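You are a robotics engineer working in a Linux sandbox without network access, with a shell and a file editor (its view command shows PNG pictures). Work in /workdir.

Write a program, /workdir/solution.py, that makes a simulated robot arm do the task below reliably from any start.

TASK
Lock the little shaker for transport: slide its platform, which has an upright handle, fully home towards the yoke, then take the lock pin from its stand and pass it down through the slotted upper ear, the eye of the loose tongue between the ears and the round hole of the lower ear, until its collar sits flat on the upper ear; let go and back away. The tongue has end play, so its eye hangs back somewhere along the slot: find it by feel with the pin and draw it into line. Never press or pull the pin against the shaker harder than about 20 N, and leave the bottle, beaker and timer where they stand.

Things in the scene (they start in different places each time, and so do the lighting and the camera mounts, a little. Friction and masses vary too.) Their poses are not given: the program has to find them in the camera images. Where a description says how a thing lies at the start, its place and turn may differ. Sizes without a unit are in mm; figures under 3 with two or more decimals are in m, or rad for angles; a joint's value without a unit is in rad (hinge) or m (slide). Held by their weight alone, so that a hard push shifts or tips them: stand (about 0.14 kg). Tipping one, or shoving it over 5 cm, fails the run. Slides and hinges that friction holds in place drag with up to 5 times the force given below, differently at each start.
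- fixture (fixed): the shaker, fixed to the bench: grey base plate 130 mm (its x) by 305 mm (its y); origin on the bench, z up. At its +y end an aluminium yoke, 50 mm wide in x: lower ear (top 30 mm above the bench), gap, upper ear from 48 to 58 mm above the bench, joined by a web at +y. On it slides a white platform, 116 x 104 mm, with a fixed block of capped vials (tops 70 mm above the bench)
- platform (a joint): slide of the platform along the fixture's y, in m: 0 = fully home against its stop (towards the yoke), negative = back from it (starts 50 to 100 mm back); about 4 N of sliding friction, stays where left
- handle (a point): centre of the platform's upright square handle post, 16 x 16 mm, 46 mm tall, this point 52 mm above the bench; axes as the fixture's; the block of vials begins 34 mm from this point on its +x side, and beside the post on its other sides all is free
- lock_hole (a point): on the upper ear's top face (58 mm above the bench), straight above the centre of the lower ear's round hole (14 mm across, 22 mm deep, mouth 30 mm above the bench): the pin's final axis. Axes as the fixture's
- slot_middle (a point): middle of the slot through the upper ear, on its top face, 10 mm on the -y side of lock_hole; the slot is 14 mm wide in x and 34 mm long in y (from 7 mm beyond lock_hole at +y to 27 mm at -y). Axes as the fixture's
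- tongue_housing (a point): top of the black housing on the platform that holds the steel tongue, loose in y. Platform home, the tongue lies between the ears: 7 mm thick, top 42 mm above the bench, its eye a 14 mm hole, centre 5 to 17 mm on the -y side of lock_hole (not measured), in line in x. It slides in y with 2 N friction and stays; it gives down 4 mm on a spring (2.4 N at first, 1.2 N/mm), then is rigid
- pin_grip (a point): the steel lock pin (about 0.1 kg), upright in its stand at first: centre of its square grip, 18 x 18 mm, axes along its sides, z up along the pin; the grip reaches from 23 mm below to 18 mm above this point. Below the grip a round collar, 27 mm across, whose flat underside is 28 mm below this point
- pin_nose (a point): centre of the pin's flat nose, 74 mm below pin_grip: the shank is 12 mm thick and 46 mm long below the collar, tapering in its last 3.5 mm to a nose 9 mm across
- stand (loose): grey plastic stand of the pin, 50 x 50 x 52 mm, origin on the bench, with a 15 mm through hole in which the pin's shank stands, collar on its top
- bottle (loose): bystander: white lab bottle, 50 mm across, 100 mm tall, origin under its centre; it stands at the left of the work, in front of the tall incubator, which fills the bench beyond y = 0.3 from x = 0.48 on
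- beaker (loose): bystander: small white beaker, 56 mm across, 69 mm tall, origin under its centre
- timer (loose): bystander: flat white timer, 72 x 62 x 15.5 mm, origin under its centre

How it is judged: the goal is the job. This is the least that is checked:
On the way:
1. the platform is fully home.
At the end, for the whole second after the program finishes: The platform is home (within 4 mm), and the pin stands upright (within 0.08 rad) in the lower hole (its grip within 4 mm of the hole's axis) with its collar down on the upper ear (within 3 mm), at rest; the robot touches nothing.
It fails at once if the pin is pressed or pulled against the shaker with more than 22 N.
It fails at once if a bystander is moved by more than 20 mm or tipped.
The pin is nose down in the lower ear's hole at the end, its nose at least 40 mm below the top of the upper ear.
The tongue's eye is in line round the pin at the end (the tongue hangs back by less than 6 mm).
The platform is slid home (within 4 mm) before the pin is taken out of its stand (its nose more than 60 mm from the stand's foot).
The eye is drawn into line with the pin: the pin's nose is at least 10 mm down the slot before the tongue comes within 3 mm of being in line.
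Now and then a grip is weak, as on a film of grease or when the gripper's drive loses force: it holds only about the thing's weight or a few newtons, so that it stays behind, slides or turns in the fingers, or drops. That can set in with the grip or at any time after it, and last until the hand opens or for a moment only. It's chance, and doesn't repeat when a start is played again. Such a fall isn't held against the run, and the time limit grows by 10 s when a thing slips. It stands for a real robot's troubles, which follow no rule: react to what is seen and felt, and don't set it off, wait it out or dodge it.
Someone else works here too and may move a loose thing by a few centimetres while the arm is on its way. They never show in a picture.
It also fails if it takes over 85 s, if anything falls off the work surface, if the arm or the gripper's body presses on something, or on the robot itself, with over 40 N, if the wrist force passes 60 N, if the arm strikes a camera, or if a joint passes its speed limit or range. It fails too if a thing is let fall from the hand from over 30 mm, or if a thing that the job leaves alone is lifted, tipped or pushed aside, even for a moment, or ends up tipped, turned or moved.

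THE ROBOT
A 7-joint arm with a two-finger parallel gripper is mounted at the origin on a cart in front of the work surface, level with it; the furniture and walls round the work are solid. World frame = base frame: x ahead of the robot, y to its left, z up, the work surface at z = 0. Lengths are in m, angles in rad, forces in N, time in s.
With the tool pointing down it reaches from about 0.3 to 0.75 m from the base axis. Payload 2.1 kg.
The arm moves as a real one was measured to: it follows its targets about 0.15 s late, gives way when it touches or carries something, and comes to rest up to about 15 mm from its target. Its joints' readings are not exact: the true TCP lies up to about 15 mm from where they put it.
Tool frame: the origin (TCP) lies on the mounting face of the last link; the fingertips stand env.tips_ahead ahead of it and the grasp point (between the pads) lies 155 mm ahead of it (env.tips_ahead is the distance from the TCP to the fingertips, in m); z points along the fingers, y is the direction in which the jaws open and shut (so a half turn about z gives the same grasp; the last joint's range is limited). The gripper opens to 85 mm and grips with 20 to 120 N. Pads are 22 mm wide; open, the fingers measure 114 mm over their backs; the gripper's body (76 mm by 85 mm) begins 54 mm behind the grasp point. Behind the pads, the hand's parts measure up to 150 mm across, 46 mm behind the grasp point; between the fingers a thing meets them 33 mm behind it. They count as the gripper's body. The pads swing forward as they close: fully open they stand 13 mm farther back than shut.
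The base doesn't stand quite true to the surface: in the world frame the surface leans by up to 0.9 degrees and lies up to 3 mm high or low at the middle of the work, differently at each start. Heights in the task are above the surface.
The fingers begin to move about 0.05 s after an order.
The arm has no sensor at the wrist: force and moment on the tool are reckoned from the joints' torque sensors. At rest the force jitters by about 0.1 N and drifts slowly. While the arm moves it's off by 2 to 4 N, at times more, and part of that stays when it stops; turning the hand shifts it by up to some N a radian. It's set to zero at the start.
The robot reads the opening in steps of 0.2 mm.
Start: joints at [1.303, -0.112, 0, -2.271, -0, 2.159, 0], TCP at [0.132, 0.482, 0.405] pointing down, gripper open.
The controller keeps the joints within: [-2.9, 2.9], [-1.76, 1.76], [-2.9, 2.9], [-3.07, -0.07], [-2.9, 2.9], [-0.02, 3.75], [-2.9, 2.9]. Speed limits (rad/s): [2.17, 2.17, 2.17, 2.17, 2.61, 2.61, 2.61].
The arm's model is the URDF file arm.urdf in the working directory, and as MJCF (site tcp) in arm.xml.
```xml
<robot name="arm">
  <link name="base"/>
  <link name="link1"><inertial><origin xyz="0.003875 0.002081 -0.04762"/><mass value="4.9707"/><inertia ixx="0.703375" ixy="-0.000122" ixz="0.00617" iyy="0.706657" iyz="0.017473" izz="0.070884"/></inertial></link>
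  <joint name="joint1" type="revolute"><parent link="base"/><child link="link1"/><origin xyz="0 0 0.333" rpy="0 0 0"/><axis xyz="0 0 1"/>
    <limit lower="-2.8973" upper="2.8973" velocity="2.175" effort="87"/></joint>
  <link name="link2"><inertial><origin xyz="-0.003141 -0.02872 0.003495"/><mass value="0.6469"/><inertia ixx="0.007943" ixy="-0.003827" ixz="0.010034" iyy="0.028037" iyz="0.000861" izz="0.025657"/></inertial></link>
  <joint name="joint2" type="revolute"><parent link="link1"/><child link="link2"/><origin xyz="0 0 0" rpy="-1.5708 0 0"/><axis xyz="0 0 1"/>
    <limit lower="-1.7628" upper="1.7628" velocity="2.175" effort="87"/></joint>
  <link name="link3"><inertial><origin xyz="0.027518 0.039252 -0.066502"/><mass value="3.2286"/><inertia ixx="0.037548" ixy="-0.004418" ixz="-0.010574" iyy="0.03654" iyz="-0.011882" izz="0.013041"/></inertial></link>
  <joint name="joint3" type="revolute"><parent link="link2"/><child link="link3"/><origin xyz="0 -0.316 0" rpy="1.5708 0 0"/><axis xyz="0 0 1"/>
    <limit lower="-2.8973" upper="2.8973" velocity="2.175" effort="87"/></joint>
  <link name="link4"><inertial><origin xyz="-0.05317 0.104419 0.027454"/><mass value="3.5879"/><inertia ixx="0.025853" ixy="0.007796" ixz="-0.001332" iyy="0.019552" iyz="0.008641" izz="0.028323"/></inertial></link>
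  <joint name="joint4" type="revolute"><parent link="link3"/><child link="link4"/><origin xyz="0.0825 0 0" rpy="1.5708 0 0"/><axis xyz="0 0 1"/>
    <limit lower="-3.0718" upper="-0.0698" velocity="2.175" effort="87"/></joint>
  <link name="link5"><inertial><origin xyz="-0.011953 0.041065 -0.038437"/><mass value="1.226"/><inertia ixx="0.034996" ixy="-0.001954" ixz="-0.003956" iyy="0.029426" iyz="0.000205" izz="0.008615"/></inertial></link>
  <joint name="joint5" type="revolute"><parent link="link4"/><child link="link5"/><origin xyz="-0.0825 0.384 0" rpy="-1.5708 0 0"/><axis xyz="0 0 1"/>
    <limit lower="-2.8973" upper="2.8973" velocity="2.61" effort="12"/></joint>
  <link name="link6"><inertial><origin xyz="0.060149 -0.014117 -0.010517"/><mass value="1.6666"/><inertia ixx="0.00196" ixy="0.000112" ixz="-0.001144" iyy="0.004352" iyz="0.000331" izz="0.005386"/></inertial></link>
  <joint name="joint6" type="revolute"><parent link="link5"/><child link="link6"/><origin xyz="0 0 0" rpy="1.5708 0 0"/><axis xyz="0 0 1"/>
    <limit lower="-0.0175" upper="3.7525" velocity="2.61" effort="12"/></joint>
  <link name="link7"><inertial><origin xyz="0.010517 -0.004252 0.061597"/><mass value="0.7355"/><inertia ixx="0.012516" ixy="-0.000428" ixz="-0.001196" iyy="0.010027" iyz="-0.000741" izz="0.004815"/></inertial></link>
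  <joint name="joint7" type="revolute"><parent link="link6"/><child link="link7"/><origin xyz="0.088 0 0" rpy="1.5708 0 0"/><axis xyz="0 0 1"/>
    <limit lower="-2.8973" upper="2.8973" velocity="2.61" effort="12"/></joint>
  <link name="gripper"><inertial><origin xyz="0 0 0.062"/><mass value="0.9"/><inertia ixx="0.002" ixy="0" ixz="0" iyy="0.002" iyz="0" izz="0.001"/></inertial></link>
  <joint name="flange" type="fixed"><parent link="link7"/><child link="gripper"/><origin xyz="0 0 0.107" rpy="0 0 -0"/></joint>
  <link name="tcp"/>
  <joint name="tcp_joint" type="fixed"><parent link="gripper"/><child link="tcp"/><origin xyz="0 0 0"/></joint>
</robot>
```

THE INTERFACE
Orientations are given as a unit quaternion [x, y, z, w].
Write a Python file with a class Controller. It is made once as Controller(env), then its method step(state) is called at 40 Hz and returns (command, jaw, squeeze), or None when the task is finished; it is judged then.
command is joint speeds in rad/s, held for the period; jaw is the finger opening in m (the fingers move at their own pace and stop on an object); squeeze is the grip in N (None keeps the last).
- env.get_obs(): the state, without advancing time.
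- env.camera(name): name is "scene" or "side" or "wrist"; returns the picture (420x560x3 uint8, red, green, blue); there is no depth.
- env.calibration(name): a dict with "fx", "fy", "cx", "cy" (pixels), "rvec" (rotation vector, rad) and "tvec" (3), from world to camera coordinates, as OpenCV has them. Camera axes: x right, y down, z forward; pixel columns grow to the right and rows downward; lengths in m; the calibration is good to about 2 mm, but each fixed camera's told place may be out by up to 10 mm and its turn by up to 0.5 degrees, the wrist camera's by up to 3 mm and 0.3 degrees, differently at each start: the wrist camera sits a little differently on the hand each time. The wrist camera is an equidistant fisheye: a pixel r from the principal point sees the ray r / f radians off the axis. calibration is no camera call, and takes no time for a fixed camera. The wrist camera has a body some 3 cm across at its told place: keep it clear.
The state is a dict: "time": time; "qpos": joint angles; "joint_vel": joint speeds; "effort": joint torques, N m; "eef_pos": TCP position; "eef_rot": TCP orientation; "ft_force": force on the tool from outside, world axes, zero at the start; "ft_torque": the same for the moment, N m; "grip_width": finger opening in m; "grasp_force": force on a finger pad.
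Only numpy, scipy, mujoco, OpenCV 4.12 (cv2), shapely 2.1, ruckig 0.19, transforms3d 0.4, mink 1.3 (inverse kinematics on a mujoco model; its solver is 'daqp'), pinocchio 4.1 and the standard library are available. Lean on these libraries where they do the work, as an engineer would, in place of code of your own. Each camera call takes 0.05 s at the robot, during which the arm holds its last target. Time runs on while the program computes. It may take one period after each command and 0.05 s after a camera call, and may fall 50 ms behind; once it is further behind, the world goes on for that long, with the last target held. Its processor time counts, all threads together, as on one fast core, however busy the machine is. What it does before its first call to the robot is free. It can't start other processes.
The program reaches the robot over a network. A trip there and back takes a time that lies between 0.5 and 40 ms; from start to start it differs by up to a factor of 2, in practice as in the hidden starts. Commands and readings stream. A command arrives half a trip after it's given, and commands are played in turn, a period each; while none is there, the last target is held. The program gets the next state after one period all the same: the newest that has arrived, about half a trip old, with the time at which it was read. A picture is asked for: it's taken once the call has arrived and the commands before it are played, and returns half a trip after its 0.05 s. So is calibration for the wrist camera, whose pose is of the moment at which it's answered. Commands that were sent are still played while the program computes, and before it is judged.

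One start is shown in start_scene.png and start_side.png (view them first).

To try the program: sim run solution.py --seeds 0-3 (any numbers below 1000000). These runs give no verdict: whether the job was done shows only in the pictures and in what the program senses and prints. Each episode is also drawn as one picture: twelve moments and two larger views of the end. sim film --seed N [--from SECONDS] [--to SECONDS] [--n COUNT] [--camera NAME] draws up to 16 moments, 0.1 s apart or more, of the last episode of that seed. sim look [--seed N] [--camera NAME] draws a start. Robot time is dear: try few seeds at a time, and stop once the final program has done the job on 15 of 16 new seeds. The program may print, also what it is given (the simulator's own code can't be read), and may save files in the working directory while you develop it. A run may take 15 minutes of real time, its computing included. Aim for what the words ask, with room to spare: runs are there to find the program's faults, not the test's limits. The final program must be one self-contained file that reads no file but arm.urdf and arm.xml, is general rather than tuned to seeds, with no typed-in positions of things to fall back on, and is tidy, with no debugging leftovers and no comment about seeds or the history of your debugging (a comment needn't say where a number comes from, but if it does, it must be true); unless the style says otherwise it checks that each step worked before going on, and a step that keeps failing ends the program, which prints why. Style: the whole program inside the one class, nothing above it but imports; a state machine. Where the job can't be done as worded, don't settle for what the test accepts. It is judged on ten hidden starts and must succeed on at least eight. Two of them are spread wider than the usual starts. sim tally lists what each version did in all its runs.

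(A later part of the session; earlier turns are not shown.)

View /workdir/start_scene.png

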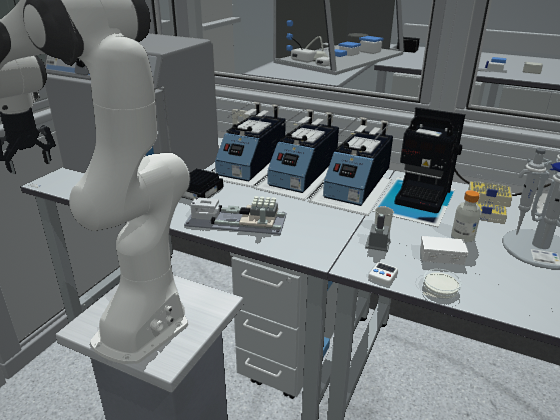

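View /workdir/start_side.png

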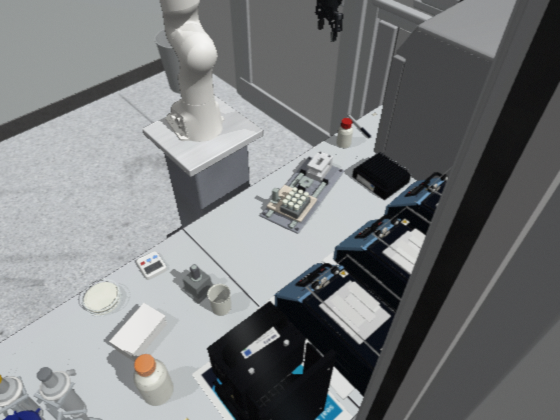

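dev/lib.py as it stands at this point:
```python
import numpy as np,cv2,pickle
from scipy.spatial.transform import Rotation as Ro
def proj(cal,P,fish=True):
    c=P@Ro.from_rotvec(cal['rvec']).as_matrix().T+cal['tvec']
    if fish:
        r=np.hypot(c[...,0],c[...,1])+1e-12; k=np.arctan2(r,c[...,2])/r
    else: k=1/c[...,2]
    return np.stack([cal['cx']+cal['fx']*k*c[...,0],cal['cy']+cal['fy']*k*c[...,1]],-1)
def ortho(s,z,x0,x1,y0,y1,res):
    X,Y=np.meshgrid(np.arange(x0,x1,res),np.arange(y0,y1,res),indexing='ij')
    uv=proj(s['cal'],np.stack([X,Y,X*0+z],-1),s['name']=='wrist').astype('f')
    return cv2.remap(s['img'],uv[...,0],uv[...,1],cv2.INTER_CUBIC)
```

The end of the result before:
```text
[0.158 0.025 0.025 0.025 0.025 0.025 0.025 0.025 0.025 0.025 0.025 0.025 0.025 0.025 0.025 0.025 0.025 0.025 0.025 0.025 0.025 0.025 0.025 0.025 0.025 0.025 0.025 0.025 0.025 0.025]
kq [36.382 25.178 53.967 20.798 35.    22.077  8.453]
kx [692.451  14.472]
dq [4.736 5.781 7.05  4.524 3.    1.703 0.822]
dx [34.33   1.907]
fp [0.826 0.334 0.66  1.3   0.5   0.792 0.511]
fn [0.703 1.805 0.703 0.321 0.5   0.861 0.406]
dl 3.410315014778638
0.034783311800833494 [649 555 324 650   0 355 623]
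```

```bash
cd /workdir; cat > dev/tri.py <<'E'
import sys,glob; sys.path.insert(0,'dev')
from lib import *
from scipy.optimize import least_squares
np.set_printoptions(precision=1,suppress=True)
W=[s for s in pickle.load(open(glob.glob('data/e2_*')[0],'rb'))['shots'] if s['name']=='wrist']
V=[(6,70,70,0),(12,40,110,760),(9,90,140,1480)]
N=None
pts=dict(p00=[(72,108),(135,870),(27,1603)],p01=[(1486,92),(1397,838),(1502,1540)],p10=[(127,680),(205,1352),(143,2146)],p11=[(1440,665),(1357,1360),N],
y00=[(1140,268),(1008,1048),(1166,1825)],y10=[(1128,570),(1008,1305),(1145,2105)],y01=[(1554,295),(1414,1055),(1570,1812)],y11=[(1530,560),(1392,1290),(1525,2055)],
s00=[(1243,380),(1107,1143),(1262,1928)],s01=[(1427,386),(1283,1145),(1438,1917)],s10=[(1240,466),(1105,1215),(1253,2005)],s11=[(1420,466),(1278,1213),(1428,1988)],
yb0=[(1523,342),(1378,1103),(1535,1865)],yb1=[(1505,520),(1363,1260),(1505,2025)],b00=[(97,140),(160,901),(60,1640)],b01=[(1452,123),(1360,870),(1470,1582)],b10=[(148,652),(223,1331),(167,2127)],b11=[(1413,641),(1323,1340),N],
c00=[(235,443),(266,1197),(260,2040)],c01=[(339,439),(346,1198),(365,2038)],c03=[(568,433),(524,1198),N],c20=[(261,665),(297,1372),N],c23=[(582,667),(546,1383),N],
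h=[(325,150),(318,968),(322,1773)],f00=[(258,110),(284,893),(233,1642)],f01=[(803,80),(735,866),(810,1606)],f11=[(806,686),(757,1380),(827,2178)],
o00=[(686,330),(638,1100),(702,1885)],o11=[(858,478),(782,1218),(876,2020)],t01=[(1138,133),(1038,905),(1157,1640)],t11=[(1137,226),(1040,988),(1155,1736)],t00=[(1082,133),(990,905),(1097,1645)],
r0=[(60,195),(130,950),(28,1710)],r1=[(62,250),(133,998),(33,1760)],k00=[(222,365),(262,1120),(230,1930)],k01=[(660,345),(610,1112),(672,1920)],eye=[(1031,403),(929,1157),(1051,1938)],g00=[(937,308),(845,1075),(958,1858)],hb=[(487,210),(472,985),(490,1755)])
n=list(pts); ix={k:i for i,k in enumerate(n)}
R0=Ro.from_euler('z',.28).as_matrix(); t0=np.array([.5,.02,0])
def cam(i,x):
    c=dict(W[i]['cal']); R=Ro.from_rotvec(c['rvec']).as_matrix(); Rm=Ro.from_rotvec(x[:3]).as_matrix()@R0
    return c,Rm,t0+x[3:6]
def res(x):
    P=x[18:].reshape(-1,3); r=[]
    for k,(i,x0,y0,o) in enumerate(V):
        c,Rm,t=cam(i,x[6*k:6*k+6]); uv=proj(c,P*1e-3@Rm.T+t)
        for j,nm in enumerate(n):
            p=pts[nm][k]
            if p: r+=list(uv[j]-((p[0]+.5)/4-.5+x0,(p[1]-o+.5)/4-.5+y0))
        r+=list((x[6*k:6*k+6]-x[:6])*[500,500,500,1000,1000,1000])
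    g=lambda k:P[ix[k]]
    for k,v in dict(s00=(-7,-27,58),s01=(-7,7,58),s10=(7,-27,58),s11=(7,7,58)).items(): r+=list(g(k)-v)
    r+=[g('p00')[0]+65,g('p01')[0]+65,g('p10')[0]-65,g('p11')[0]-65,g('p01')[1]-g('p00')[1]-305,g('p11')[1]-g('p10')[1]-305,g('p00')[2]-g('p01')[2],g('p00')[2]-g('p10')[2],g('p11')[2]-g('p01')[2],g('h')[2]-75]+[g(k)[2]-70 for k in n if k[0]=='c']+[g(k)[2]-58 for k in ('y00','y01','y10','y11')]
    return np.array(r)
s=least_squares(res,np.r_[np.zeros(18),np.tile([0,-80,30.],len(n))],x_scale=np.r_[[.01]*18,[10]*3*len(n)])
for k,p in zip(n,s.x[18:].reshape(-1,3)): print(k,p)
print(np.std(s.fun),np.round(s.x[:18]*1e3,1))
E
python dev/tri.py
```

```text
p00 [ -65.  -259.4    6.5]
p01 [-64.9  45.5   6.4]
p10 [  65.  -259.7    6.6]
p11 [64.7 45.5  6.3]
y00 [-25.7 -45.8  57.6]
y10 [ 25.4 -45.5  58. ]
y01 [-24.5  32.8  58.1]
y11 [24.4 33.  58.1]
s00 [ -7.2 -27.2  57.8]
s01 [-6.9  7.1 58.2]
s10 [  7.2 -27.1  57.9]
s11 [ 7.1  7.2 58.2]
yb0 [-15.8  25.   60.6]
yb1 [16.4 25.3 59.9]
b00 [ -57.  -250.3   10.2]
b01 [-57.   35.   11.1]
b10 [  56.9 -250.1    9.8]
b11 [56.4 34.5 11.3]
c00 [  -0.7 -192.    70.2]
c01 [  -0.8 -173.6   70. ]
c03 [  -0.8 -136.1   70. ]
c20 [  37.3 -192.4   70. ]
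c23 [  37.3 -136.1   70.1]
h [ -46.1 -171.6   74.8]
f00 [ -57.4 -202.6   29.3]
f01 [ -57.6 -100.1   26.4]
f11 [  56.  -100.2   30. ]
o00 [ -12.8 -120.3   39.9]
o11 [ 12.5 -91.   43.5]
t01 [-49.1 -38.1  24.5]
t11 [-31.5 -37.8  24.5]
t00 [-48.5 -48.4  22.5]
r0 [ -45.9 -253.5   21.5]
r1 [ -34.3 -256.8   17.5]
k00 [ -11.3 -202.6   50.5]
k01 [ -11.6 -124.3   49.8]
eye [ -0.5 -60.6  42.3]
g00 [-17.1 -77.2  42.9]
hb [ -35.5 -156.4   33.2]
0.3486806639113157 [-16.1  -8.8  22.2  -4.  -14.2   1.6 -16.5  -8.8  22.2  -2.5 -12.3   2.4
 -15.7  -8.8  22.1  -5.5 -11.9   1.9]
```

```bash
cd /workdir; cat > dev/vis.py <<'E'
import numpy as np, cv2
from scipy.spatial.transform import Rotation
class V:
    # parts: (kind, group, x0,x1,y0,y1,z0,z1) mm
    SHAKER = (
        [("box", 0, -65, 65, -259.5, 45.5, 0, 6.5),
         ("box", 0, -25, 25, -46, 33, 48, 58),
         ("box", 0, -25, 25, -46, 33, 6.5, 30),
         ("box", 0, -25, 25, 17, 33, 30, 48),
         ("rim", 0, -7, 7, -27, 7, 48, 58)]
        + [("box", 0, x - 6, x + 6, -256, -48, 6.5, 18) for x in (-40, 40)]
        + [("box", 0, x - 9, x + 9, -48, -38, 6.5, 24) for x in (-40, 40)]
        + [("cyl", 0, x - 4.5, x + 4.5, y - 4.5, y + 4.5, 6.5, 10) for x in (-57, 57) for y in (-250, 35)]
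        + [("cyl", 0, x - 4, x + 4, 21, 29, 58, 60) for x in (-16, 16)]
        + [("box", 1, -58, 58, -152, -48, 21, 29),
           ("box", 1, -54, -38, -128, -112, 32, 75),
           ("box", 1, -12, 49, -152, -72, 29, 50),
           ("box", 1, -13, 13, -69, -39, 29, 45)]
        + [("cyl", 1, x - 6.7, x + 6.7, y - 6.7, y + 6.7, 62, 70) for x in (-.8, 18.2, 37.2) for y in (-140.2, -121.5, -102.8, -84.1)])
    STAND = [("box",0,-33,33,-33,33,0,4),("box",0,-25,25,-25,25,4,52),
             ("cyl",1,-13.5,13.5,-13.5,13.5,52,57),("box",1,-9,9,-9,9,57,98),("cyl",1,-7,7,-7,7,98,99)]

    @staticmethod
    def pose(t=(0,0,0), rotvec=(0,0,0)):
        T=np.eye(4); T[:3,:3]=Rotation.from_rotvec(rotvec).as_matrix(); T[:3,3]=t; return T
    @staticmethod
    def apply(T,P): return P@T[:3,:3].T+T[:3,3]
    def project(s,P):
        r=np.hypot(P[...,0],P[...,1])+1e-9
        return s.centre+s.focal*(np.arctan2(r,P[...,2])/r)[...,None]*P[...,:2]
    def edges(s,parts,eyes,step):
        """eyes: camera position in each group's frame"""
        rows=[]
        for k,(kind,g,*size) in enumerate(parts):
            x0,x1,y0,y1,z0,z1=np.array(size)/1000
            lines=[]
            if kind=='cyl':
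                c=np.array([(x0+x1)/2,(y0+y1)/2,0]); r=(x1-x0)/2
                a=np.linspace(0,2*np.pi,max(8,int(2*np.pi*r/step)),endpoint=False)
                out=np.c_[np.cos(a),np.sin(a),0*a]
                for z in ((z1,z0) if z1-z0>.0045 else (z1,)):
                    rows.append(np.c_[c+r*out+(0,0,z),-out[:,1],out[:,0],0*a,0*a+g,0*a+k])
                d=eyes[g]-c; a0=np.arctan2(d[1],d[0]); da=np.arccos(min(1,r/np.hypot(*d[:2])))
                for a in (a0-da,a0+da):
                    p=c+r*np.array([np.cos(a),np.sin(a),0]); lines.append((p+(0,0,z0),p+(0,0,z1)))
            else:
                ring=[(x0,y0),(x1,y0),(x1,y1),(x0,y1)]
                for a,b in zip(ring,ring[1:]+ring[:1]):
                    lines.append(((*a,z1),(*b,z1)))
                    if kind=='box': lines+=[((*a,z0),(*b,z0)),((*a,z0),(*a,z1))]
            for a,b in lines:
                a,b=np.array(a),np.array(b); L=np.linalg.norm(b-a); n=int((L-.003)/step)
                if n>0:
                    u=.0015+(np.arange(n)+.5)*(L-.003)/n; d=(b-a)/L
                    rows.append(np.c_[a+u[:,None]*d,np.tile([*d,g,k],(n,1))])
        rows=np.vstack(rows)
        return rows[:,:3],rows[:,3:6],rows[:,6].astype(int),rows[:,7].astype(int)
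    def hidden(s,parts,frames,P):
        """P in camera frame"""
        out=np.zeros(len(P),bool); inv=[np.linalg.inv(F) for F in frames]
        rays=[P@I[:3,:3].T+1e-9 for I in inv]
        for kind,g,*size in parts:
            if kind=='rim': continue
            b=np.reshape(size,(3,2))/1000+(.0003,-.0003); o=inv[g][:3,3]; d=rays[g]
            t0,t1=(b[:,0]-o)/d,(b[:,1]-o)/d
            near,far=np.minimum(t0,t1),np.maximum(t0,t1)
            if kind=='cyl':
                e=o[:2]-b[:2].mean(1); r=(b[0,1]-b[0,0])/2; A=(d[:,:2]**2).sum(1); m=-d[:,:2]@e/A
                h=m*m-(e@e-r*r)/A; h=np.sign(h)*np.sqrt(np.abs(h))
                near[:,0],far[:,0]=m-h,m+h
            near,far=near.max(1),far.min(1)
            out|=(near<far)&(near<1)&(far>0)
        return out
    def prepare(s,img,mask=None):
        g=cv2.GaussianBlur(cv2.cvtColor(img,cv2.COLOR_RGB2GRAY).astype(np.float32),(0,0),.7)
        return np.dstack([cv2.Sobel(g,cv2.CV_32F,1,0,scale=1/8),cv2.Sobel(g,cv2.CV_32F,0,1,scale=1/8),g])
    def match(s,grad,uv,n,reach):
        off=np.arange(-np.ceil(2.5*reach+1),np.ceil(2.5*reach+1)+.1,.5)
        at=(uv[:,None]+off[:,None]*n[:,None]).astype(np.float32)
        G=cv2.remap(grad,at,None,cv2.INTER_CUBIC)
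        along=np.abs(G[...,0]*n[:,:1]+G[...,1]*n[:,1:]); mag=np.hypot(G[...,0],G[...,1])+1e-6
        c=along/(G[...,2]+20); st=c*c/(c*c+.025**2)*(along/mag)**8
        l,m,r=along[:,:-2],along[:,1:-1],along[:,2:]
        peak=(m>l)&(m>=r)
        pos=off[1:-1]+.25*np.where(peak,(r-l)/(2*m-l-r+1e-9),0)
        w=peak*st[:,1:-1]*np.exp(-.5*(pos/reach)**2); tot=w.sum(1)
        return (w*pos).sum(1)/(tot+1e-9),tot/(tot+.3),w.max(1)
    def fit(s,shot,parts,frames,x,sigma,reaches=(5,4,3,2,1.5,1,1,.8,.8),step=.003):
        x=np.array(x,float); x0=x.copy(); prior=1/np.array(sigma)**2
        for it,reach in enumerate(reaches):
            F=frames(x)
            if it%4==0:
                P,D,g,k=s.edges(parts,[np.linalg.inv(f)[:3,3] for f in F],step)
                place=lambda F,P:np.einsum('nij,nj->ni',np.array(F)[g,:3,:3],P)+np.array(F)[g,:3,3]
                C=place(F,P); uv=s.project(C)
                ok=~s.hidden(parts,F,C)&(uv>5).all(1)&(uv<(554,414)).all(1)
                ok&=np.linalg.norm(s.project(place(F,P+.001*D))-uv,axis=1)>.25*s.focal[0]*.001/np.linalg.norm(C,axis=1)
                ok[ok]=shot['free'][uv[ok,1].astype(int),uv[ok,0].astype(int)]
                P,D,g,k=P[ok],D[ok],g[ok],k[ok]
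            uv=s.project(place(F,P)); t=s.project(place(F,P+.0005*D))-uv
            n=t[:,::-1]*(1,-1)/np.linalg.norm(t,axis=1,keepdims=True)
            e,w,sc=s.match(shot['grad'],uv,n,reach)
            J=np.stack([((s.project(place(frames(x+d),P))-uv)*n).sum(1)/1e-5 for d in 1e-5*np.eye(len(x))],1)
            w=w/(reach**2*2)
            x+=np.linalg.solve(J.T@(J*w[:,None])+np.diag(prior),J.T@(w*e)+prior*(x0-x))
        s.dbg=dict(uv=uv,n=n,e=e,w=w,k=k,P=P,D=D,sc=sc,J=J,g=g)
        return x,sc.mean()
E
cat > dev/t1.py <<'E'
import sys,glob,time; sys.path.insert(0,'dev')
from lib import *; from vis import V
np.set_printoptions(precision=1,suppress=True,linewidth=200)
W=[s for s in pickle.load(open(glob.glob('data/e2_*')[0],'rb'))['shots'] if s['name']=='wrist']
v=V(); c=W[0]['cal']; v.focal=np.array([c['fx'],c['fy']]); v.centre=np.array([c['cx'],c['cy']])
def mk(s):
    g=cv2.cvtColor(s['img'],cv2.COLOR_RGB2GRAY); free=np.ones((420,560),bool); free[250:]=cv2.erode(g,np.ones((15,15)))[250:]>25
    return dict(grad=v.prepare(s['img']),free=free,T=v.pose(s['cal']['tvec'],s['cal']['rvec']),img=s['img'])
S=[mk(s) for s in W]
def draw(sh,k=3):
    d=v.dbg; im=cv2.resize(sh['img'][:,:,::-1],None,fx=k,fy=k,interpolation=cv2.INTER_CUBIC)
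    for p,sc in zip(d['uv'],d['sc']): cv2.circle(im,tuple(np.round((p+.5)*k-.5).astype(int)),1,(0,255,0) if sc>.4 else (0,0,255),-1)
    return im
T0=v.pose((.496,.007,.002),(-.016,-.009,.302))
TS=v.pose((.478,-.35,.008),(-.016,-.009,.05))
if __name__=='__main__':
  ims=[]
  for i in [0,1,5,6,7,8,9,10,11,12]:
    sh=S[i]; fr=lambda x:(lambda F:[F,F@v.pose((0,x[6],0))])(sh['T']@T0@v.pose(x[:3],x[3:6]))
    t=time.time(); x,sc=v.fit(sh,v.SHAKER,fr,[0]*6+[-.052],[.02]*3+[.03]*3+[.02],reaches=(8,6,5,4,3,2,1.5,1,1,.8,.8)); print(i,x*1e3,round(sc,2),len(v.dbg['e']),round(time.time()-t,3))
    if i in(6,9): ims.append(draw(sh)[180:1000])
  cv2.imwrite('pics/a.png',np.vstack(ims)); ims=[]
  for i in [1,2,3,4,5]:
    sh=S[i]; fr=lambda x:(lambda F:[F,F@v.pose((x[7],x[8],0),(0,0,x[6]))])(sh['T']@TS@v.pose(x[:3],x[3:6]))
    x,sc=v.fit(sh,v.STAND,fr,[0]*9,[.02]*3+[.01,.01,.3,.1,.001,.001],reaches=(8,8,6,5,4,3,2,1.5,1,1,.8,.8),step=.002); print(i,x*1e3,round(sc,2))
    c=(v.dbg['uv'].mean(0)*5).astype(int).clip(300); ims.append(draw(sh,5)[c[1]-300:c[1]+300,c[0]-300:c[0]+300])
  cv2.imwrite('pics/b.png',np.vstack([np.hstack(ims[1:3]),np.hstack(ims[3:5])]))
E
OMP_NUM_THREADS=1 python dev/t1.py
```

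View /workdir/pics/a.png

View /workdir/pics/b.png

```text
0 [  0.9  -4.6  -0.2  -6.2   6.9  -4.4 -52.8] 0.63 1493 0.103
1 [-11.   -4.6  -3.7  -0.1  19.1  -3.1 -50.7] 0.6 1672 0.104
5 [ -5.   -1.8  -2.   -3.8  11.1  -0.6 -52. ] 0.59 1401 0.098
6 [ -0.4  -1.2  -0.9  -3.1   9.3  -0.6 -52.4] 0.59 1403 0.099
7 [  3.3  -0.4   0.3  -1.6   7.9  -1.2 -52.4] 0.59 1299 0.094
8 [  3.3   2.7   1.4   1.6   6.1  -0.3 -51.9] 0.56 1171 0.089
9 [ -1.    1.7  -0.2  -2.5  10.1  -1.  -52.2] 0.52 1330 0.097
10 [ -5.9  -0.5  -1.9  -6.9  15.2  -2.2 -52.6] 0.59 1325 0.095
11 [  2.2   2.7   0.5   3.3   4.7  -0.9 -52.5] 0.63 1077 0.086
12 [  1.7   0.2   0.1  -3.7  11.3  -1.5 -52.6] 0.6 1498 0.103
1 [  14.6   -6.3    1.8   -0.1   11.5 -114.2   73.4   -0.2   -0.7] 0.68
2 [   9.4   -4.5   -3.3   -9.    14.8 -111.5   65.5    0.5    0.5] 0.69
3 [  10.5   -2.3  -45.8   13.5  -13.6 -110.3   62.1   -2.2    0.7] 0.43
4 [   6.5   -3.4   -3.5   -7.    14.2 -111.1  140.1    0.9    0.3] 0.66
5 [  6.4 -11.7 -14.5  -4.4  -5.9 -20.2 -82.1  -3.3   0.7] 0.22
```

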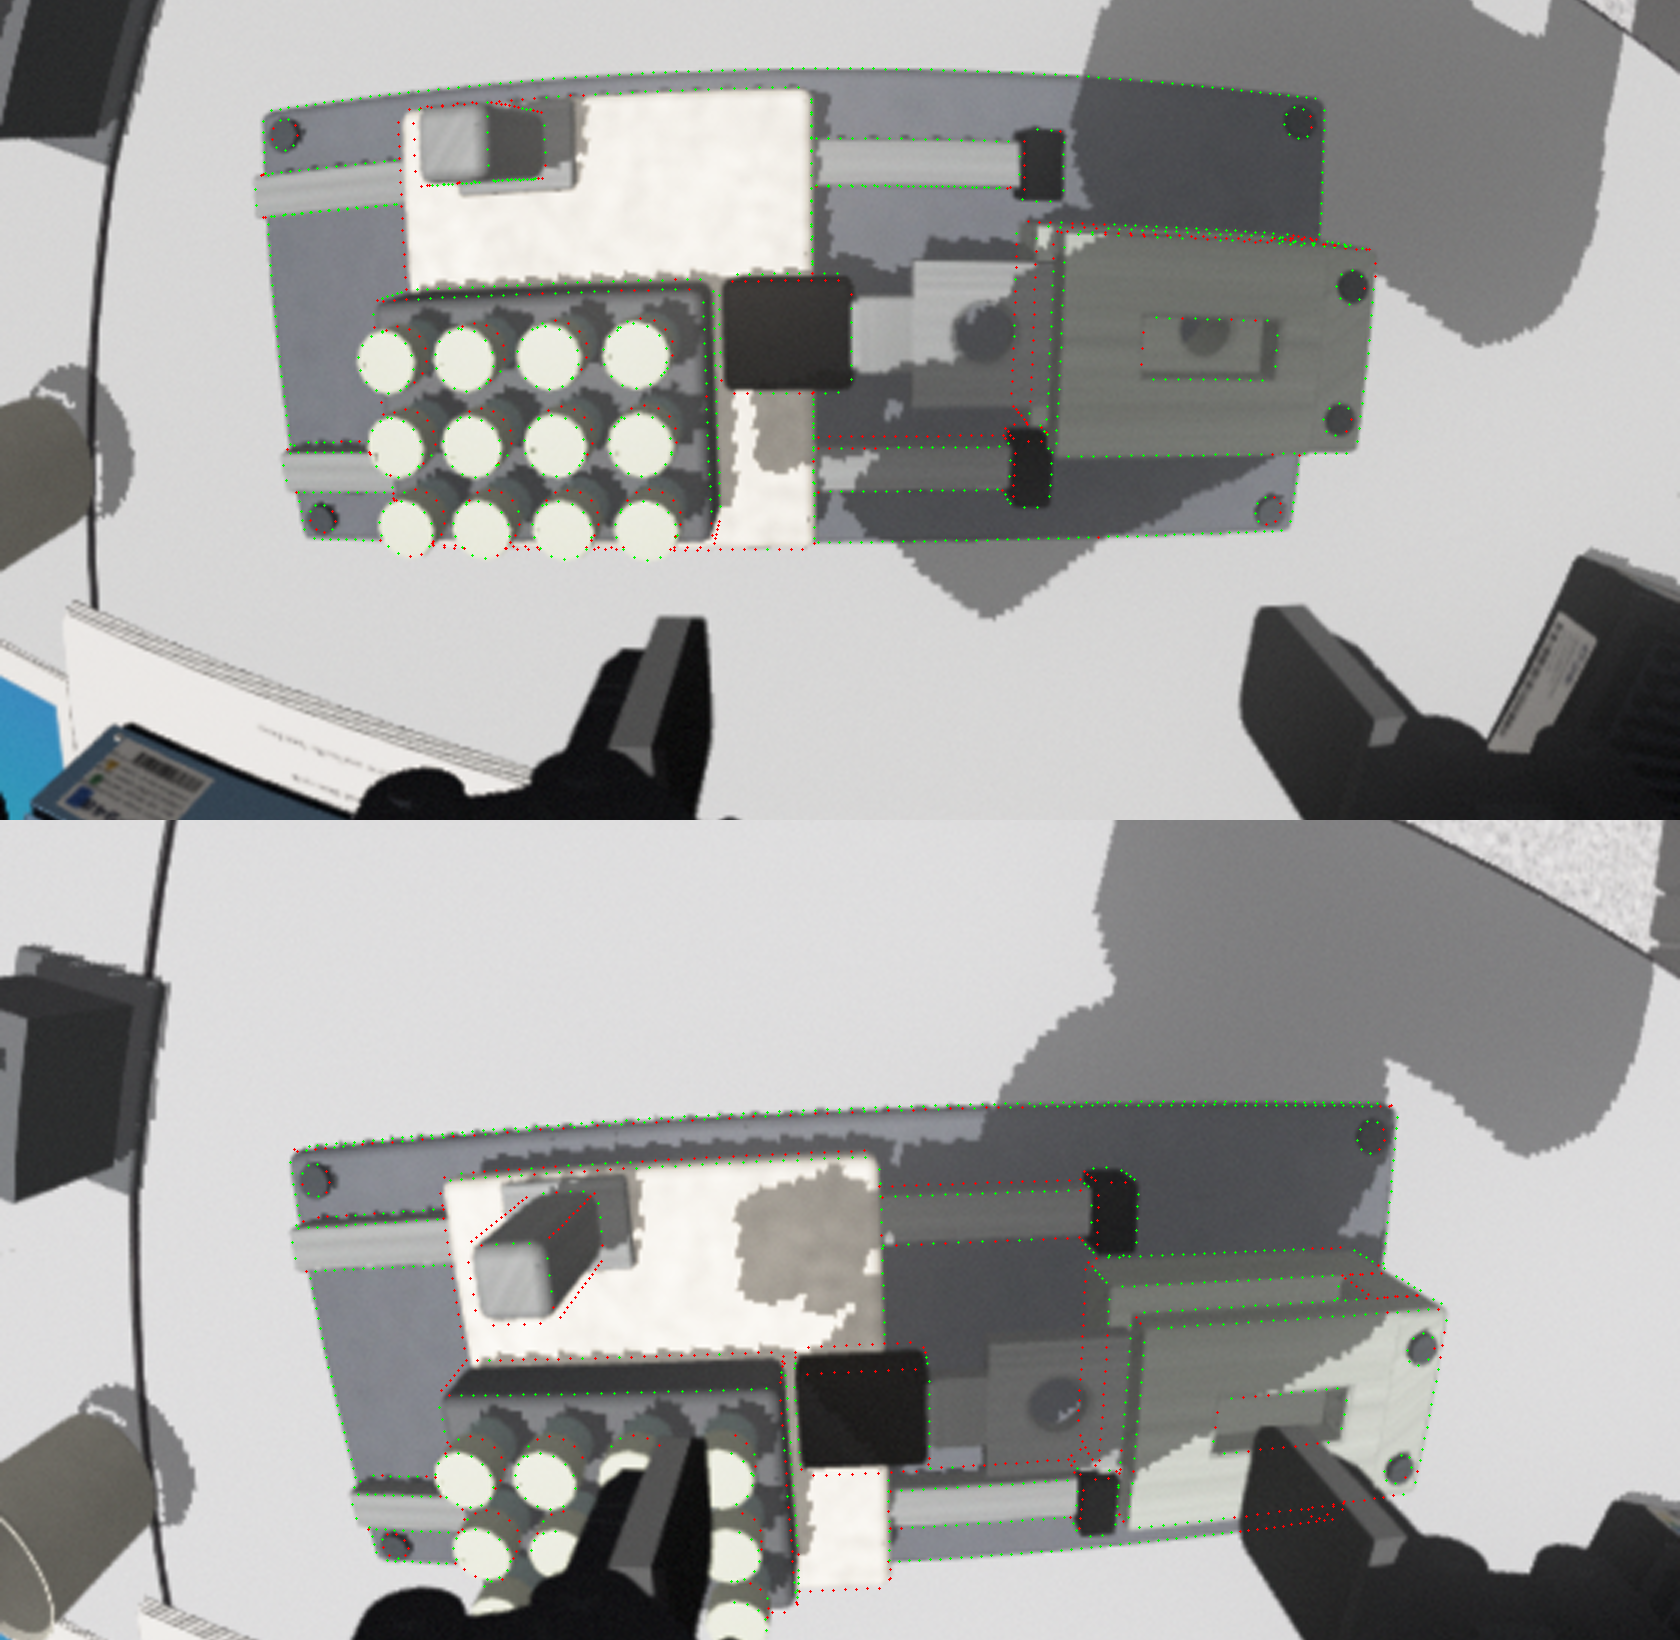

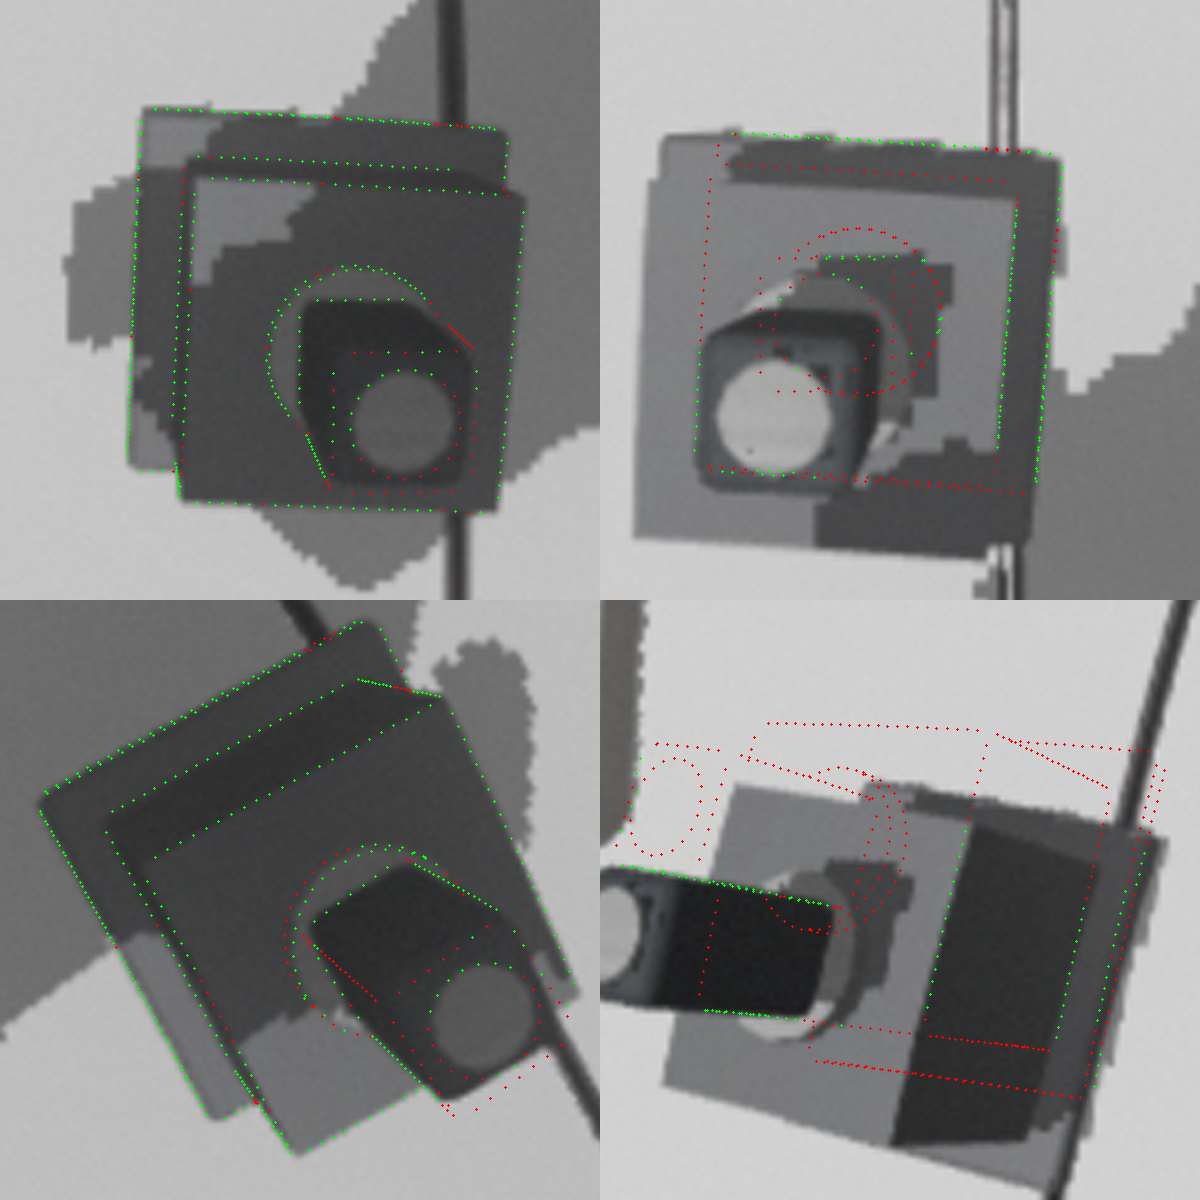

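```bash
cd /workdir; python - <<'E'
s=open('dev/vis.py').read()
a=s.index("    # parts:"); b=s.index("    @staticmethod\n    def pose")
s=s[:a]+'''    SHAKER = (
        [("box", 0, 2, -65, 65, -259.5, 45.5, 0, 6.5),
         ("box", 0, 0, -25, 25, -46, 33, 48, 58),
         ("box", 0, 0, -25, 25, -46, 33, 6.5, 30),
         ("rim", 0, 0, -7, 7, -27, 7, 48, 58)]
        + [("box", 0, 0, x - 6, x + 6, -256, -48, 6.5, 18) for x in (-40, 40)]
        + [("box", 0, 1, x - 9, x + 9, -48, -38, 6.5, 24) for x in (-40, 40)]
        + [("cyl", 0, 0, x - 4.5, x + 4.5, y - 4.5, y + 4.5, 6.5, 10) for x in (-57, 57) for y in (-250, 35)]
        + [("cyl", 0, 0, x - 4, x + 4, 21, 29, 58, 60) for x in (-16, 16)]
        + [("box", 1, 2, -58, 58, -152, -48, 21, 29),
           ("box", 1, 3, -54, -38, -128, -112, 30, 75),
           ("box", 1, 3, -12, 49, -152, -72, 27, 50),
           ("box", 1, 2, -13, 13, -69, -39, 27, 45)]
        + [("cyl", 1, 0, x - 6.7, x + 6.7, y - 6.7, y + 6.7, 66, 70) for x in (-.8, 18.2, 37.2) for y in (-140.2, -121.5, -102.8, -84.1)])
    STAND = [("box",0,0,-33,33,-33,33,0,4),("box",0,0,-25,25,-25,25,4,52),
             ("cyl",1,0,-13.5,13.5,-13.5,13.5,52,57),("box",1,2.5,-9,9,-9,9,55,98),("cyl",1,0,-7,7,-7,7,98,99)]

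'''+s[b:]
s=s.replace("for k,(kind,g,*size) in","for k,(kind,g,fillet,*size) in").replace("for kind,g,*size in","for kind,g,fillet,*size in")
s=s.replace("+(.0003,-.0003)","+np.array([1,-1])*(.0003+fillet*.0003)")
a=s.index("                ring=[("); b=s.index("            for a,b in lines")
s=s[:a]+'''                r=fillet/1000; box=np.reshape(size,(3,2))/1000+(r,-r)
                for axis in range(3):
                    i,j=(axis+1)%3,(axis+2)%3
                    for si in (0,1):
                        for sj in (0,1):
                            a=np.zeros(3); a[axis],a[i],a[j]=box[axis,0],box[i,si],box[j,sj]
                            if kind=='rim' and (axis==2 or a[2]<z1): continue
                            side=np.array([2*si-1,2*sj-1]); v=(eyes[g]-a)[[i,j]]*side
                            m=np.abs(v[::-1]) if v[0]*v[1]<0 else np.ones(2)
                            a[[i,j]]+=r*side*m/np.linalg.norm(m)
                            b=a.copy(); b[axis]=box[axis,1]; lines.append((a,b))
'''+s[b:]
s=s.replace("L-.003","L-.001").replace(".0015+",".0005+")
open('dev/vis.py','w').write(s)
E
cat > dev/t2.py <<'E'
from t1 import *
def tune(parts,views,frs,xs,sig,step,its=6):
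    parts=[list(p) for p in parts]; p0=np.array([p[3:] for p in parts],float)
    for it in range(its):
        H=np.zeros((len(parts),6,6)); b=np.zeros((len(parts),6))
        for i in views:
            xs[i],sc=v.fit(S[i],parts,frs(i),xs[i],sig,reaches=(3,2,1.5,1,1,1) if it<2 else (1.5,1,1),step=step); d=v.dbg
            F=np.array(frs(i)(xs[i]))[d['g']]; pl=lambda P:np.einsum('nij,nj->ni',F[:,:3,:3],P)+F[:,:3,3]
            G=np.stack([((v.project(pl(d['P']+1e-5*e))-v.project(pl(d['P'])))*d['n']).sum(1)/1e-2 for e in np.eye(3)],1)
            for k,p in enumerate(parts):
                m=d['k']==k; B=np.reshape(p[3:],(3,2)); u=((d['P'][m]*1e3-B[:,0])/(B[:,1]-B[:,0])).clip(0,1)
                J=np.stack([G[m]*(1-u),G[m]*u],2).reshape(-1,6); w=d['w'][m]
                H[k]+=J.T@(J*w[:,None]); b[k]+=J.T@(w*d['e'][m])
            if it==its-1: print(i,xs[i]*1e3,round(sc,2))
        for k,p in enumerate(parts):
            if p[0]=='rim': continue
            p[3:]=list(np.array(p[3:])+np.linalg.solve(H[k]+np.eye(6)*2,b[k]+2*(p0[k]-p[3:])))
    for p in parts: print(p[:3],np.array(p[3:]))
    return parts
frs=lambda i:lambda x:(lambda F:[F,F@v.pose((0,x[6],0))])(S[i]['T']@T0@v.pose(x[:3],x[3:6]))
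views=[0,1,5,6,7,8,9,10,11,12]
xs={i:v.fit(S[i],v.SHAKER,frs(i),[0]*6+[-.052],[.02]*3+[.03]*3+[.02],reaches=(8,6,5,4,3,2,1.5,1,1))[0] for i in views}
tune(v.SHAKER,views,frs,xs,[.02]*3+[.03]*3+[.02],.003)
import mujoco; from scipy.optimize import least_squares
m=mujoco.MjModel.from_xml_path('arm.xml'); dd=mujoco.MjData(m)
def fk(q):
    dd.qpos[:]=q; mujoco.mj_kinematics(m,dd); T=np.eye(4); T[:3,:3]=dd.site_xmat[0].reshape(3,3); T[:3,3]=dd.site_xpos[0]; return T
M=np.linalg.inv(fk(W[0]['st']['qpos']))@np.linalg.inv(S[0]['T']); np.set_printoptions(precision=5);print(M);np.set_printoptions(precision=1)
print('told mount spread',[np.abs((np.linalg.inv(fk(W[i]['st']['qpos']))@np.linalg.inv(S[i]['T'])-M)[:3,3]).max().round(5) for i in views])
def res(x):
    r=[]
    for i in views:
        A=fk(W[i]['st']['qpos']+x[:7])@M@v.pose(x[7:10],x[10:13])@frs(i)(xs[i])[0]@v.pose((0,-.1,.04)); E=np.linalg.inv(T0@v.pose(x[13:16],x[16:19])@v.pose((0,-.1,.04)))@A
        r+=list(E[:3,3]*1e3)+list(Ro.from_matrix(E[:3,:3]).as_rotvec()*200)
    return np.r_[r,x[:7]/.015*.3,x[7:10]/.002*.3,x[10:13]/.003*.3]
s=least_squares(res,np.zeros(19)); print(s.x*1e3); print(s.fun[:60].reshape(-1,6))
fs=lambda i:lambda x:(lambda F:[F,F@v.pose((x[7],x[8],0),(0,0,x[6]))])(S[i]['T']@TS@v.pose(x[:3],x[3:6]))
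x2=np.array([9.4,-4.5,-3.3,-9,14.8,-111.5,65,0,0])/1e3
Tw=fk(W[2]['st']['qpos']+s.x[:7])@M@v.pose(s.x[7:10],s.x[10:13])@fs(2)(x2)[0]; xs={}
for i in range(1,6):
    E=np.linalg.inv(S[i]['T']@TS)@np.linalg.inv(fk(W[i]['st']['qpos']+s.x[:7])@M@v.pose(s.x[7:10],s.x[10:13]))@Tw
    xs[i]=np.r_[E[:3,3],Ro.from_matrix(E[:3,:3]).as_rotvec(),.06,0,0]; print(xs[i]*1e3)
tune(v.STAND,range(1,6),fs,xs,[.005]*3+[.002,.002,.1,.1,.001,.001],.002)
E
OMP_NUM_THREADS=1 PYTHONPATH=dev python dev/t2.py
```

```text
Traceback (most recent call last):
  File "/workdir/dev/t2.py", line 1, in <module>
    from t1 import *
  File "/workdir/dev/t1.py", line 2, in <module>
    from lib import *; from vis import V
    ^^^^^^^^^^^^^^^^^
  File "/workdir/dev/lib.py", line 1, in <module>
    import numpy as np,cv2,pickle
ModuleNotFoundError: No module named 'cv2'
```

```bash
cd /workdir; OMP_NUM_THREADS=1 python dev/t2.py
```

```text
0 [  0.7  -4.6   1.5  -5.3   4.4  -3.3 -51.9] 0.77
1 [-11.1  -4.6  -2.9  -1.2  14.5  -3.  -51. ] 0.72
5 [ -5.   -2.1  -0.5  -0.2   6.9  -0.2 -51.6] 0.73
6 [ -0.5  -1.6   0.7  -0.4   5.7   0.4 -51.6] 0.73
7 [  3.3  -0.5   1.3  -2.1   3.8  -0.8 -52. ] 0.76
8 [  2.8   2.7   2.5   2.    1.8   1.1 -51.5] 0.73
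9 [ -1.4   1.3   1.3   0.1   4.2   1.  -51.5] 0.68
10 [ -6.   -0.6  -0.2  -5.   12.2  -1.4 -51.8] 0.72
11 [  2.2   2.    2.2   3.6   1.9  -0.4 -51.4] 0.74
12 [  1.6   0.1   1.4  -3.1   3.3  -0.4 -52. ] 0.75
['box', 0, 2] [ -65.5   65.3 -260.1   45.8    2.4    6.1]
['box', 0, 0] [-24.7  25.1 -45.8  32.6  48.3  58.1]
['box', 0, 0] [-24.2  25.6 -45.2  32.7   6.3  28.7]
['rim', 0, 0] [ -7   7 -27   7  48  58]
['box', 0, 0] [ -45.5  -34.4 -256.1  -47.8    6.6   17. ]
['box', 0, 0] [  34.1   45.5 -256.   -47.9    6.3   17. ]
['box', 0, 1] [-49.  -30.8 -48.3 -37.5   6.7  23.4]
['box', 0, 1] [ 31.1  48.9 -48.3 -37.5   6.6  23.7]
['cyl', 0, 0] [ -61.9  -52.  -254.6 -245.6    6.5   10.6]
['cyl', 0, 0] [-61.9 -52.   29.7  40.3   6.5  10.1]
['cyl', 0, 0] [  52.1   62.4 -255.  -245.     6.5   10.6]
['cyl', 0, 0] [51.7 62.5 30.4 39.8  6.5 10.2]
['cyl', 0, 0] [-20.  -11.9  20.4  29.4  58.   60.1]
['cyl', 0, 0] [12.  20.  20.7 29.3 58.  60. ]
['box', 1, 2] [ -57.9   57.5 -152.   -48.3   23.6   27.5]
['box', 1, 3] [ -53.7  -37.6 -127.9 -112.2   30.1   74.3]
['box', 1, 3] [ -12.1   48.4 -152.2  -72.    28.9   50.1]
['box', 1, 2] [-12.6  12.8 -68.9 -39.3  28.1  43.7]
['cyl', 1, 0] [  -7.6    6.  -146.9 -133.1   66.    69.7]
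['cyl', 1, 0] [  -7.7    6.  -128.3 -114.8   66.    69.8]
['cyl', 1, 0] [  -7.7    6.  -109.3  -95.9   66.    69.8]
['cyl', 1, 0] [ -7.7   6.  -90.7 -77.5  66.   69.9]
['cyl', 1, 0] [  11.4   25.  -146.8 -133.3   66.    69.6]
['cyl', 1, 0] [  11.3   25.  -128.2 -114.9   66.    69.7]
['cyl', 1, 0] [  11.3   25.  -109.4  -95.8   66.    69.7]
['cyl', 1, 0] [ 11.3  25.  -90.8 -77.5  66.   69.8]
['cyl', 1, 0] [  30.4   43.8 -146.9 -133.2   66.    69.6]
['cyl', 1, 0] [  30.3   43.8 -128.3 -114.8   66.    69.7]
['cyl', 1, 0] [  30.2   43.9 -109.2  -96.    66.    69.7]
['cyl', 1, 0] [ 30.2  43.8 -90.7 -77.6  66.   69.8]
[[-0.00033  0.95767  0.28787 -0.07346]
 [-1.      -0.0004   0.0002   0.02307]
 [ 0.00031 -0.28787  0.95767  0.03131]
 [ 0.       0.       0.       1.     ]]
told mount spread [np.float64(0.0), np.float64(2e-05), np.float64(2e-05), np.float64(1e-05), np.float64(2e-05), np.float64(2e-05), np.float64(1e-05), np.float64(1e-05), np.float64(1e-05), np.float64(1e-05)]
[  0.  -10.    5.4 -12.9  16.4  -6.   24.2   1.   -0.5   0.5   2.6   1.7   1.3  -3.5  10.2   1.1  15.2  11.6 -31.4]
[[ 0.   0.2  0.  -0.2 -0.2  0.1]
 [-0.  -0.3 -0.2  0.8  0.3  0.2]
 [ 0.1 -0.2  0.4  0.4 -0.   0.1]
 [ 0.2 -0.2  0.2  0.1  0.3  0.1]
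 [ 0.3  0.1 -0.2 -0.5  0.3 -0.2]
 [-0.2  0.  -0.1  0.1 -0.2 -0. ]
 [-0.2 -0.   0.2  0.1 -0.2 -0. ]
 [-0.1  0.1  0.1 -0.4  0.2 -0.2]
 [-0.1 -0.1  0.   0.  -0.3 -0. ]
 [-0.   0.3 -0.3 -0.5 -0.1 -0. ]]
[  14.5   -7.5   -0.7  -10.    12.2 -114.    60.     0.     0. ]
[   9.4   -4.5   -3.3   -9.    14.8 -111.5   60.     0.     0. ]
[  12.4   -4.5   -2.5   -8.2   12.5 -110.9   60.     0.     0. ]
[   6.4   -3.3   -4.1   -9.8   17.5 -110.9   60.     0.     0. ]
[  20.7   -3.7   -0.4   -5.3    7.5 -110.4   60.     0.     0. ]
1 [  14.5   -6.8    1.5   -9.2   13.4 -114.7   33.4   -0.2   -0.7] 0.76
2 [   9.4   -4.4   -2.8   -9.1   14.1 -111.2   39.3    0.3    0.1] 0.79
3 [  12.4   -4.5   -2.3   -8.7   12.9 -111.8   14.6    0.3   -0.2] 0.8
4 [   6.6   -3.3   -3.7  -10.6   14.3 -110.7   77.7    0.4   -0. ] 0.76
5 [  21.    -2.9    0.7   -6.2    7.9 -112.2   46.8   -0.1   -0.8] 0.8
['box', 0, 0] [-33.2  33.3 -33.2  33.6   0.7   2.5]
['box', 0, 0] [-25.   25.1 -25.1  24.8   5.1  52. ]
['cyl', 1, 0] [-13.3  13.2 -13.1  13.3  52.   56.5]
['box', 1, 2.5] [-9.2  9.1 -9.2  9.1 55.7 97.3]
['cyl', 1, 0] [-6.2  6.2 -6.3  6.2 98.  98.8]
```

```bash
cd /workdir; cat > dev/servo_test.py <<'E'
import numpy as np,mujoco,collections,itertools,sys
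from scipy.spatial.transform import Rotation as Ro
np.set_printoptions(precision=2,suppress=True,linewidth=200)
KQ=np.array([40,30,50,25,35,25,10.]);KX=np.array([750]*3+[15]*3);DQ=np.array([4,6,5,5,3,2,1.]);DX=np.array([37]*3+[2]*3)
FR=np.array([.82,1.15,.68,.9,.7,.88,.5])
m=mujoco.MjModel.from_xml_path('arm.xml'); m.opt.gravity[:]=0; m.opt.timestep=.002; m.opt.noslip_iterations=3; k=mujoco.MjData(m)
def fk(q,d=k):
    d.qpos[:]=q; mujoco.mj_kinematics(m,d); mujoco.mj_comPos(m,d); J=np.zeros((6,7)); mujoco.mj_jacSite(m,d,J[:3],J[3:],0); return d.site_xpos[0].copy(),d.site_xmat[0].reshape(3,3).copy(),J
def tip(q): p,R,_=fk(q); return p+R[:,2]*.23
def run(c,e0,v0,g,L,fs,delay=4):
    m.dof_frictionloss[:]=FR*fs; d=mujoco.MjData(m); q=np.array([-.2,.2,0,-2.2,0,2.4,-.3]); d.qpos[:]=q; tg=q.copy(); I=np.zeros(7)
    H=collections.deque([q.copy()]*L,L); Q=collections.deque([tg.copy()]*delay,delay); out=[]; mx=[]
    for dv,T in [((.1,.1,0,0,0,.4),1.2),((0,0,-.05,0,0,0),.8),((.002,0,0,0,0,0),.2),((0,.0035,0,0,0,0),.2),((0,0,-.03,0,0,0),1.5),((-.002,-.001,0,.01,.01,0),.3),((0,0,.01,0,0,0),.4),((0,-.007,0,0,0,0),.4)]:
        n=int(T*40); E=[]
        for i in range(n+40):
            u=(i+.5)/n; w=30*u*u*(1-u)**2/T if i<n else 0
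            J=fk(q)[2]; v=np.linalg.pinv(J)@np.array(dv)*w; q=q+v/40; H.append(q); e=H[0]-d.qpos
            K=np.diag(KQ)+J.T@(KX[:,None]*J)
            I+=g*e/40/(1+(np.abs(H[-1]-H[0]).max()/.02)**2)
            tg=q+I+np.linalg.solve(K,c*FR*np.clip(v/v0+e/e0,-1,1)); Q.append(tg)
            for s in range(12):
                J=fk(d.qpos)[2]; ee=Q[0]+(Q[1]-Q[0])*s/12-d.qpos
                d.qfrc_applied[:]=KQ*ee+J.T@(KX*(J@ee))-DQ*d.qvel-J.T@(DX*(J@d.qvel))-J[2]*1.3; mujoco.mj_step(m,d)
            E.append(np.linalg.norm(tip(d.qpos)-tip(H[0]))*1e3)
        out.append([max(E[:n+5]),E[n+16],max(E[n+28:])])
    return np.array(out).T
for c,e0,v0,g,L in [(.9,.002,.005,2,8),(.9,.001,.005,2,8),(.9,.004,.005,3,8),(.8,.002,.005,4,8),(1,.003,.005,2,8),(.9,.002,.01,3,7)]:
    print(c,e0,v0,g,L)
    for fs in (.88,1,1.15): r=run(c,e0,v0,g,L,fs); print('  ',fs,*r)
E
OMP_NUM_THREADS=1 python dev/servo_test.py
```

```text
0.9 0.002 0.005 2 8
   0.88 [12.46  6.49  1.97  0.99  1.97  1.55  2.31  1.12] [1.19 3.   0.48 0.33 0.7  0.49 0.19 0.31] [0.62 0.95 0.45 0.29 0.64 0.44 0.18 0.36]
   1 [12.63  6.2   1.35  0.96  2.25  2.85  2.06  1.28] [1.06 2.57 0.22 0.29 0.84 1.75 0.41 0.7 ] [0.68 0.94 0.24 0.25 0.76 1.16 0.49 0.54]
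   1.15 [12.86  6.18  1.46  1.19  2.05  3.64  1.39  1.5 ] [1.1  2.07 0.27 0.05 0.76 2.64 0.72 0.76] [0.89 1.65 0.17 0.08 0.76 1.8  0.68 0.77]
0.9 0.001 0.005 2 8
   0.88 [12.46  6.37  0.98  0.8   1.94  1.37  1.83  1.18] [0.76 2.39 0.23 0.23 0.65 0.18 1.   0.45] [0.48 0.26 0.24 0.23 0.36 0.15 0.29 0.38]
   1 [12.63  6.22  1.12  0.86  2.04  2.09  1.78  1.28] [0.81 2.22 0.5  0.49 0.65 1.28 0.79 0.41] [0.48 0.75 0.5  0.39 0.45 0.47 0.85 0.35]
   1.15 [12.86  6.49  1.32  1.14  2.2   3.73  1.65  1.54] [1.01 1.81 0.11 0.37 0.64 2.61 0.87 0.94] [0.64 1.56 0.32 0.36 0.39 1.48 0.94 0.92]
0.9 0.004 0.005 3 8
   0.88 [12.38  6.81  2.57  1.21  3.18  1.7   2.27  1.87] [1.4  3.65 0.88 0.62 1.04 1.52 0.78 1.05] [0.71 0.52 0.8  0.64 0.96 1.2  0.97 0.69]
   1 [12.55  5.67  1.31  0.84  2.45  2.5   2.13  1.45] [1.24 3.08 0.64 0.11 1.18 2.1  1.09 1.26] [0.56 1.   0.34 0.13 1.02 1.68 1.16 1.06]
   1.15 [12.78  6.05  2.38  0.94  3.06  3.23  1.85  1.07] [1.33 2.5  0.69 0.64 1.1  2.29 0.9  0.98] [0.8  1.89 0.7  0.46 1.05 2.01 0.85 1.04]
0.8 0.002 0.005 4 8
   0.88 [12.43  6.7   1.2   0.89  2.75  2.28  2.12  0.96] [1.03 3.78 0.48 0.46 0.61 0.89 0.71 0.12] [0.49 1.1  0.39 0.32 0.37 0.38 0.82 0.2 ]
   1 [12.62  6.61  1.58  0.93  3.17  3.22  2.01  0.98] [1.05 3.63 0.73 0.31 0.46 1.91 0.45 0.44] [0.55 0.55 0.47 0.35 0.41 1.12 0.59 0.2 ]
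   1.15 [12.85  6.86  1.95  1.36  2.93  3.19  2.35  0.9 ] [1.16 2.88 0.13 0.46 0.54 2.72 0.31 0.58] [0.47 0.74 0.42 0.55 0.39 1.61 0.39 0.35]
1 0.003 0.005 2 8
   0.88 [12.35  6.85  1.45  0.91  2.02  2.2   2.04  1.13] [1.48 2.85 0.44 0.25 0.71 0.53 0.28 0.51] [0.96 0.57 0.43 0.23 0.72 0.46 0.31 0.58]
   1 [12.5   6.33  2.22  1.03  2.08  1.73  2.03  1.24] [1.19 3.12 0.75 0.47 0.77 1.24 0.55 0.75] [0.66 1.46 0.68 0.43 0.73 1.15 0.52 0.6 ]
   1.15 [12.72  5.8   1.05  1.05  2.24  2.65  1.88  1.15] [1.2  2.13 0.38 0.32 0.74 1.98 0.69 0.33] [1.07 1.5  0.38 0.26 0.82 1.59 0.49 0.47]
0.9 0.002 0.01 3 7
   0.88 [8.15 5.29 1.1  0.85 1.67 1.76 2.22 1.1 ] [1.17 3.27 0.25 0.47 0.53 0.74 1.1  0.38] [0.46 0.34 0.23 0.28 0.54 0.46 1.2  0.28]
   1 [8.3  5.15 1.69 1.06 2.82 2.43 2.34 1.18] [1.17 3.21 0.26 0.61 0.58 1.58 0.47 0.46] [0.58 0.73 0.29 0.56 0.64 1.16 0.76 0.37]
   1.15 [8.49 6.03 0.85 0.45 3.54 3.77 2.   1.34] [0.87 2.4  0.52 0.34 0.66 2.06 0.82 0.87] [0.92 1.05 0.52 0.54 0.66 1.37 1.   0.83]
```

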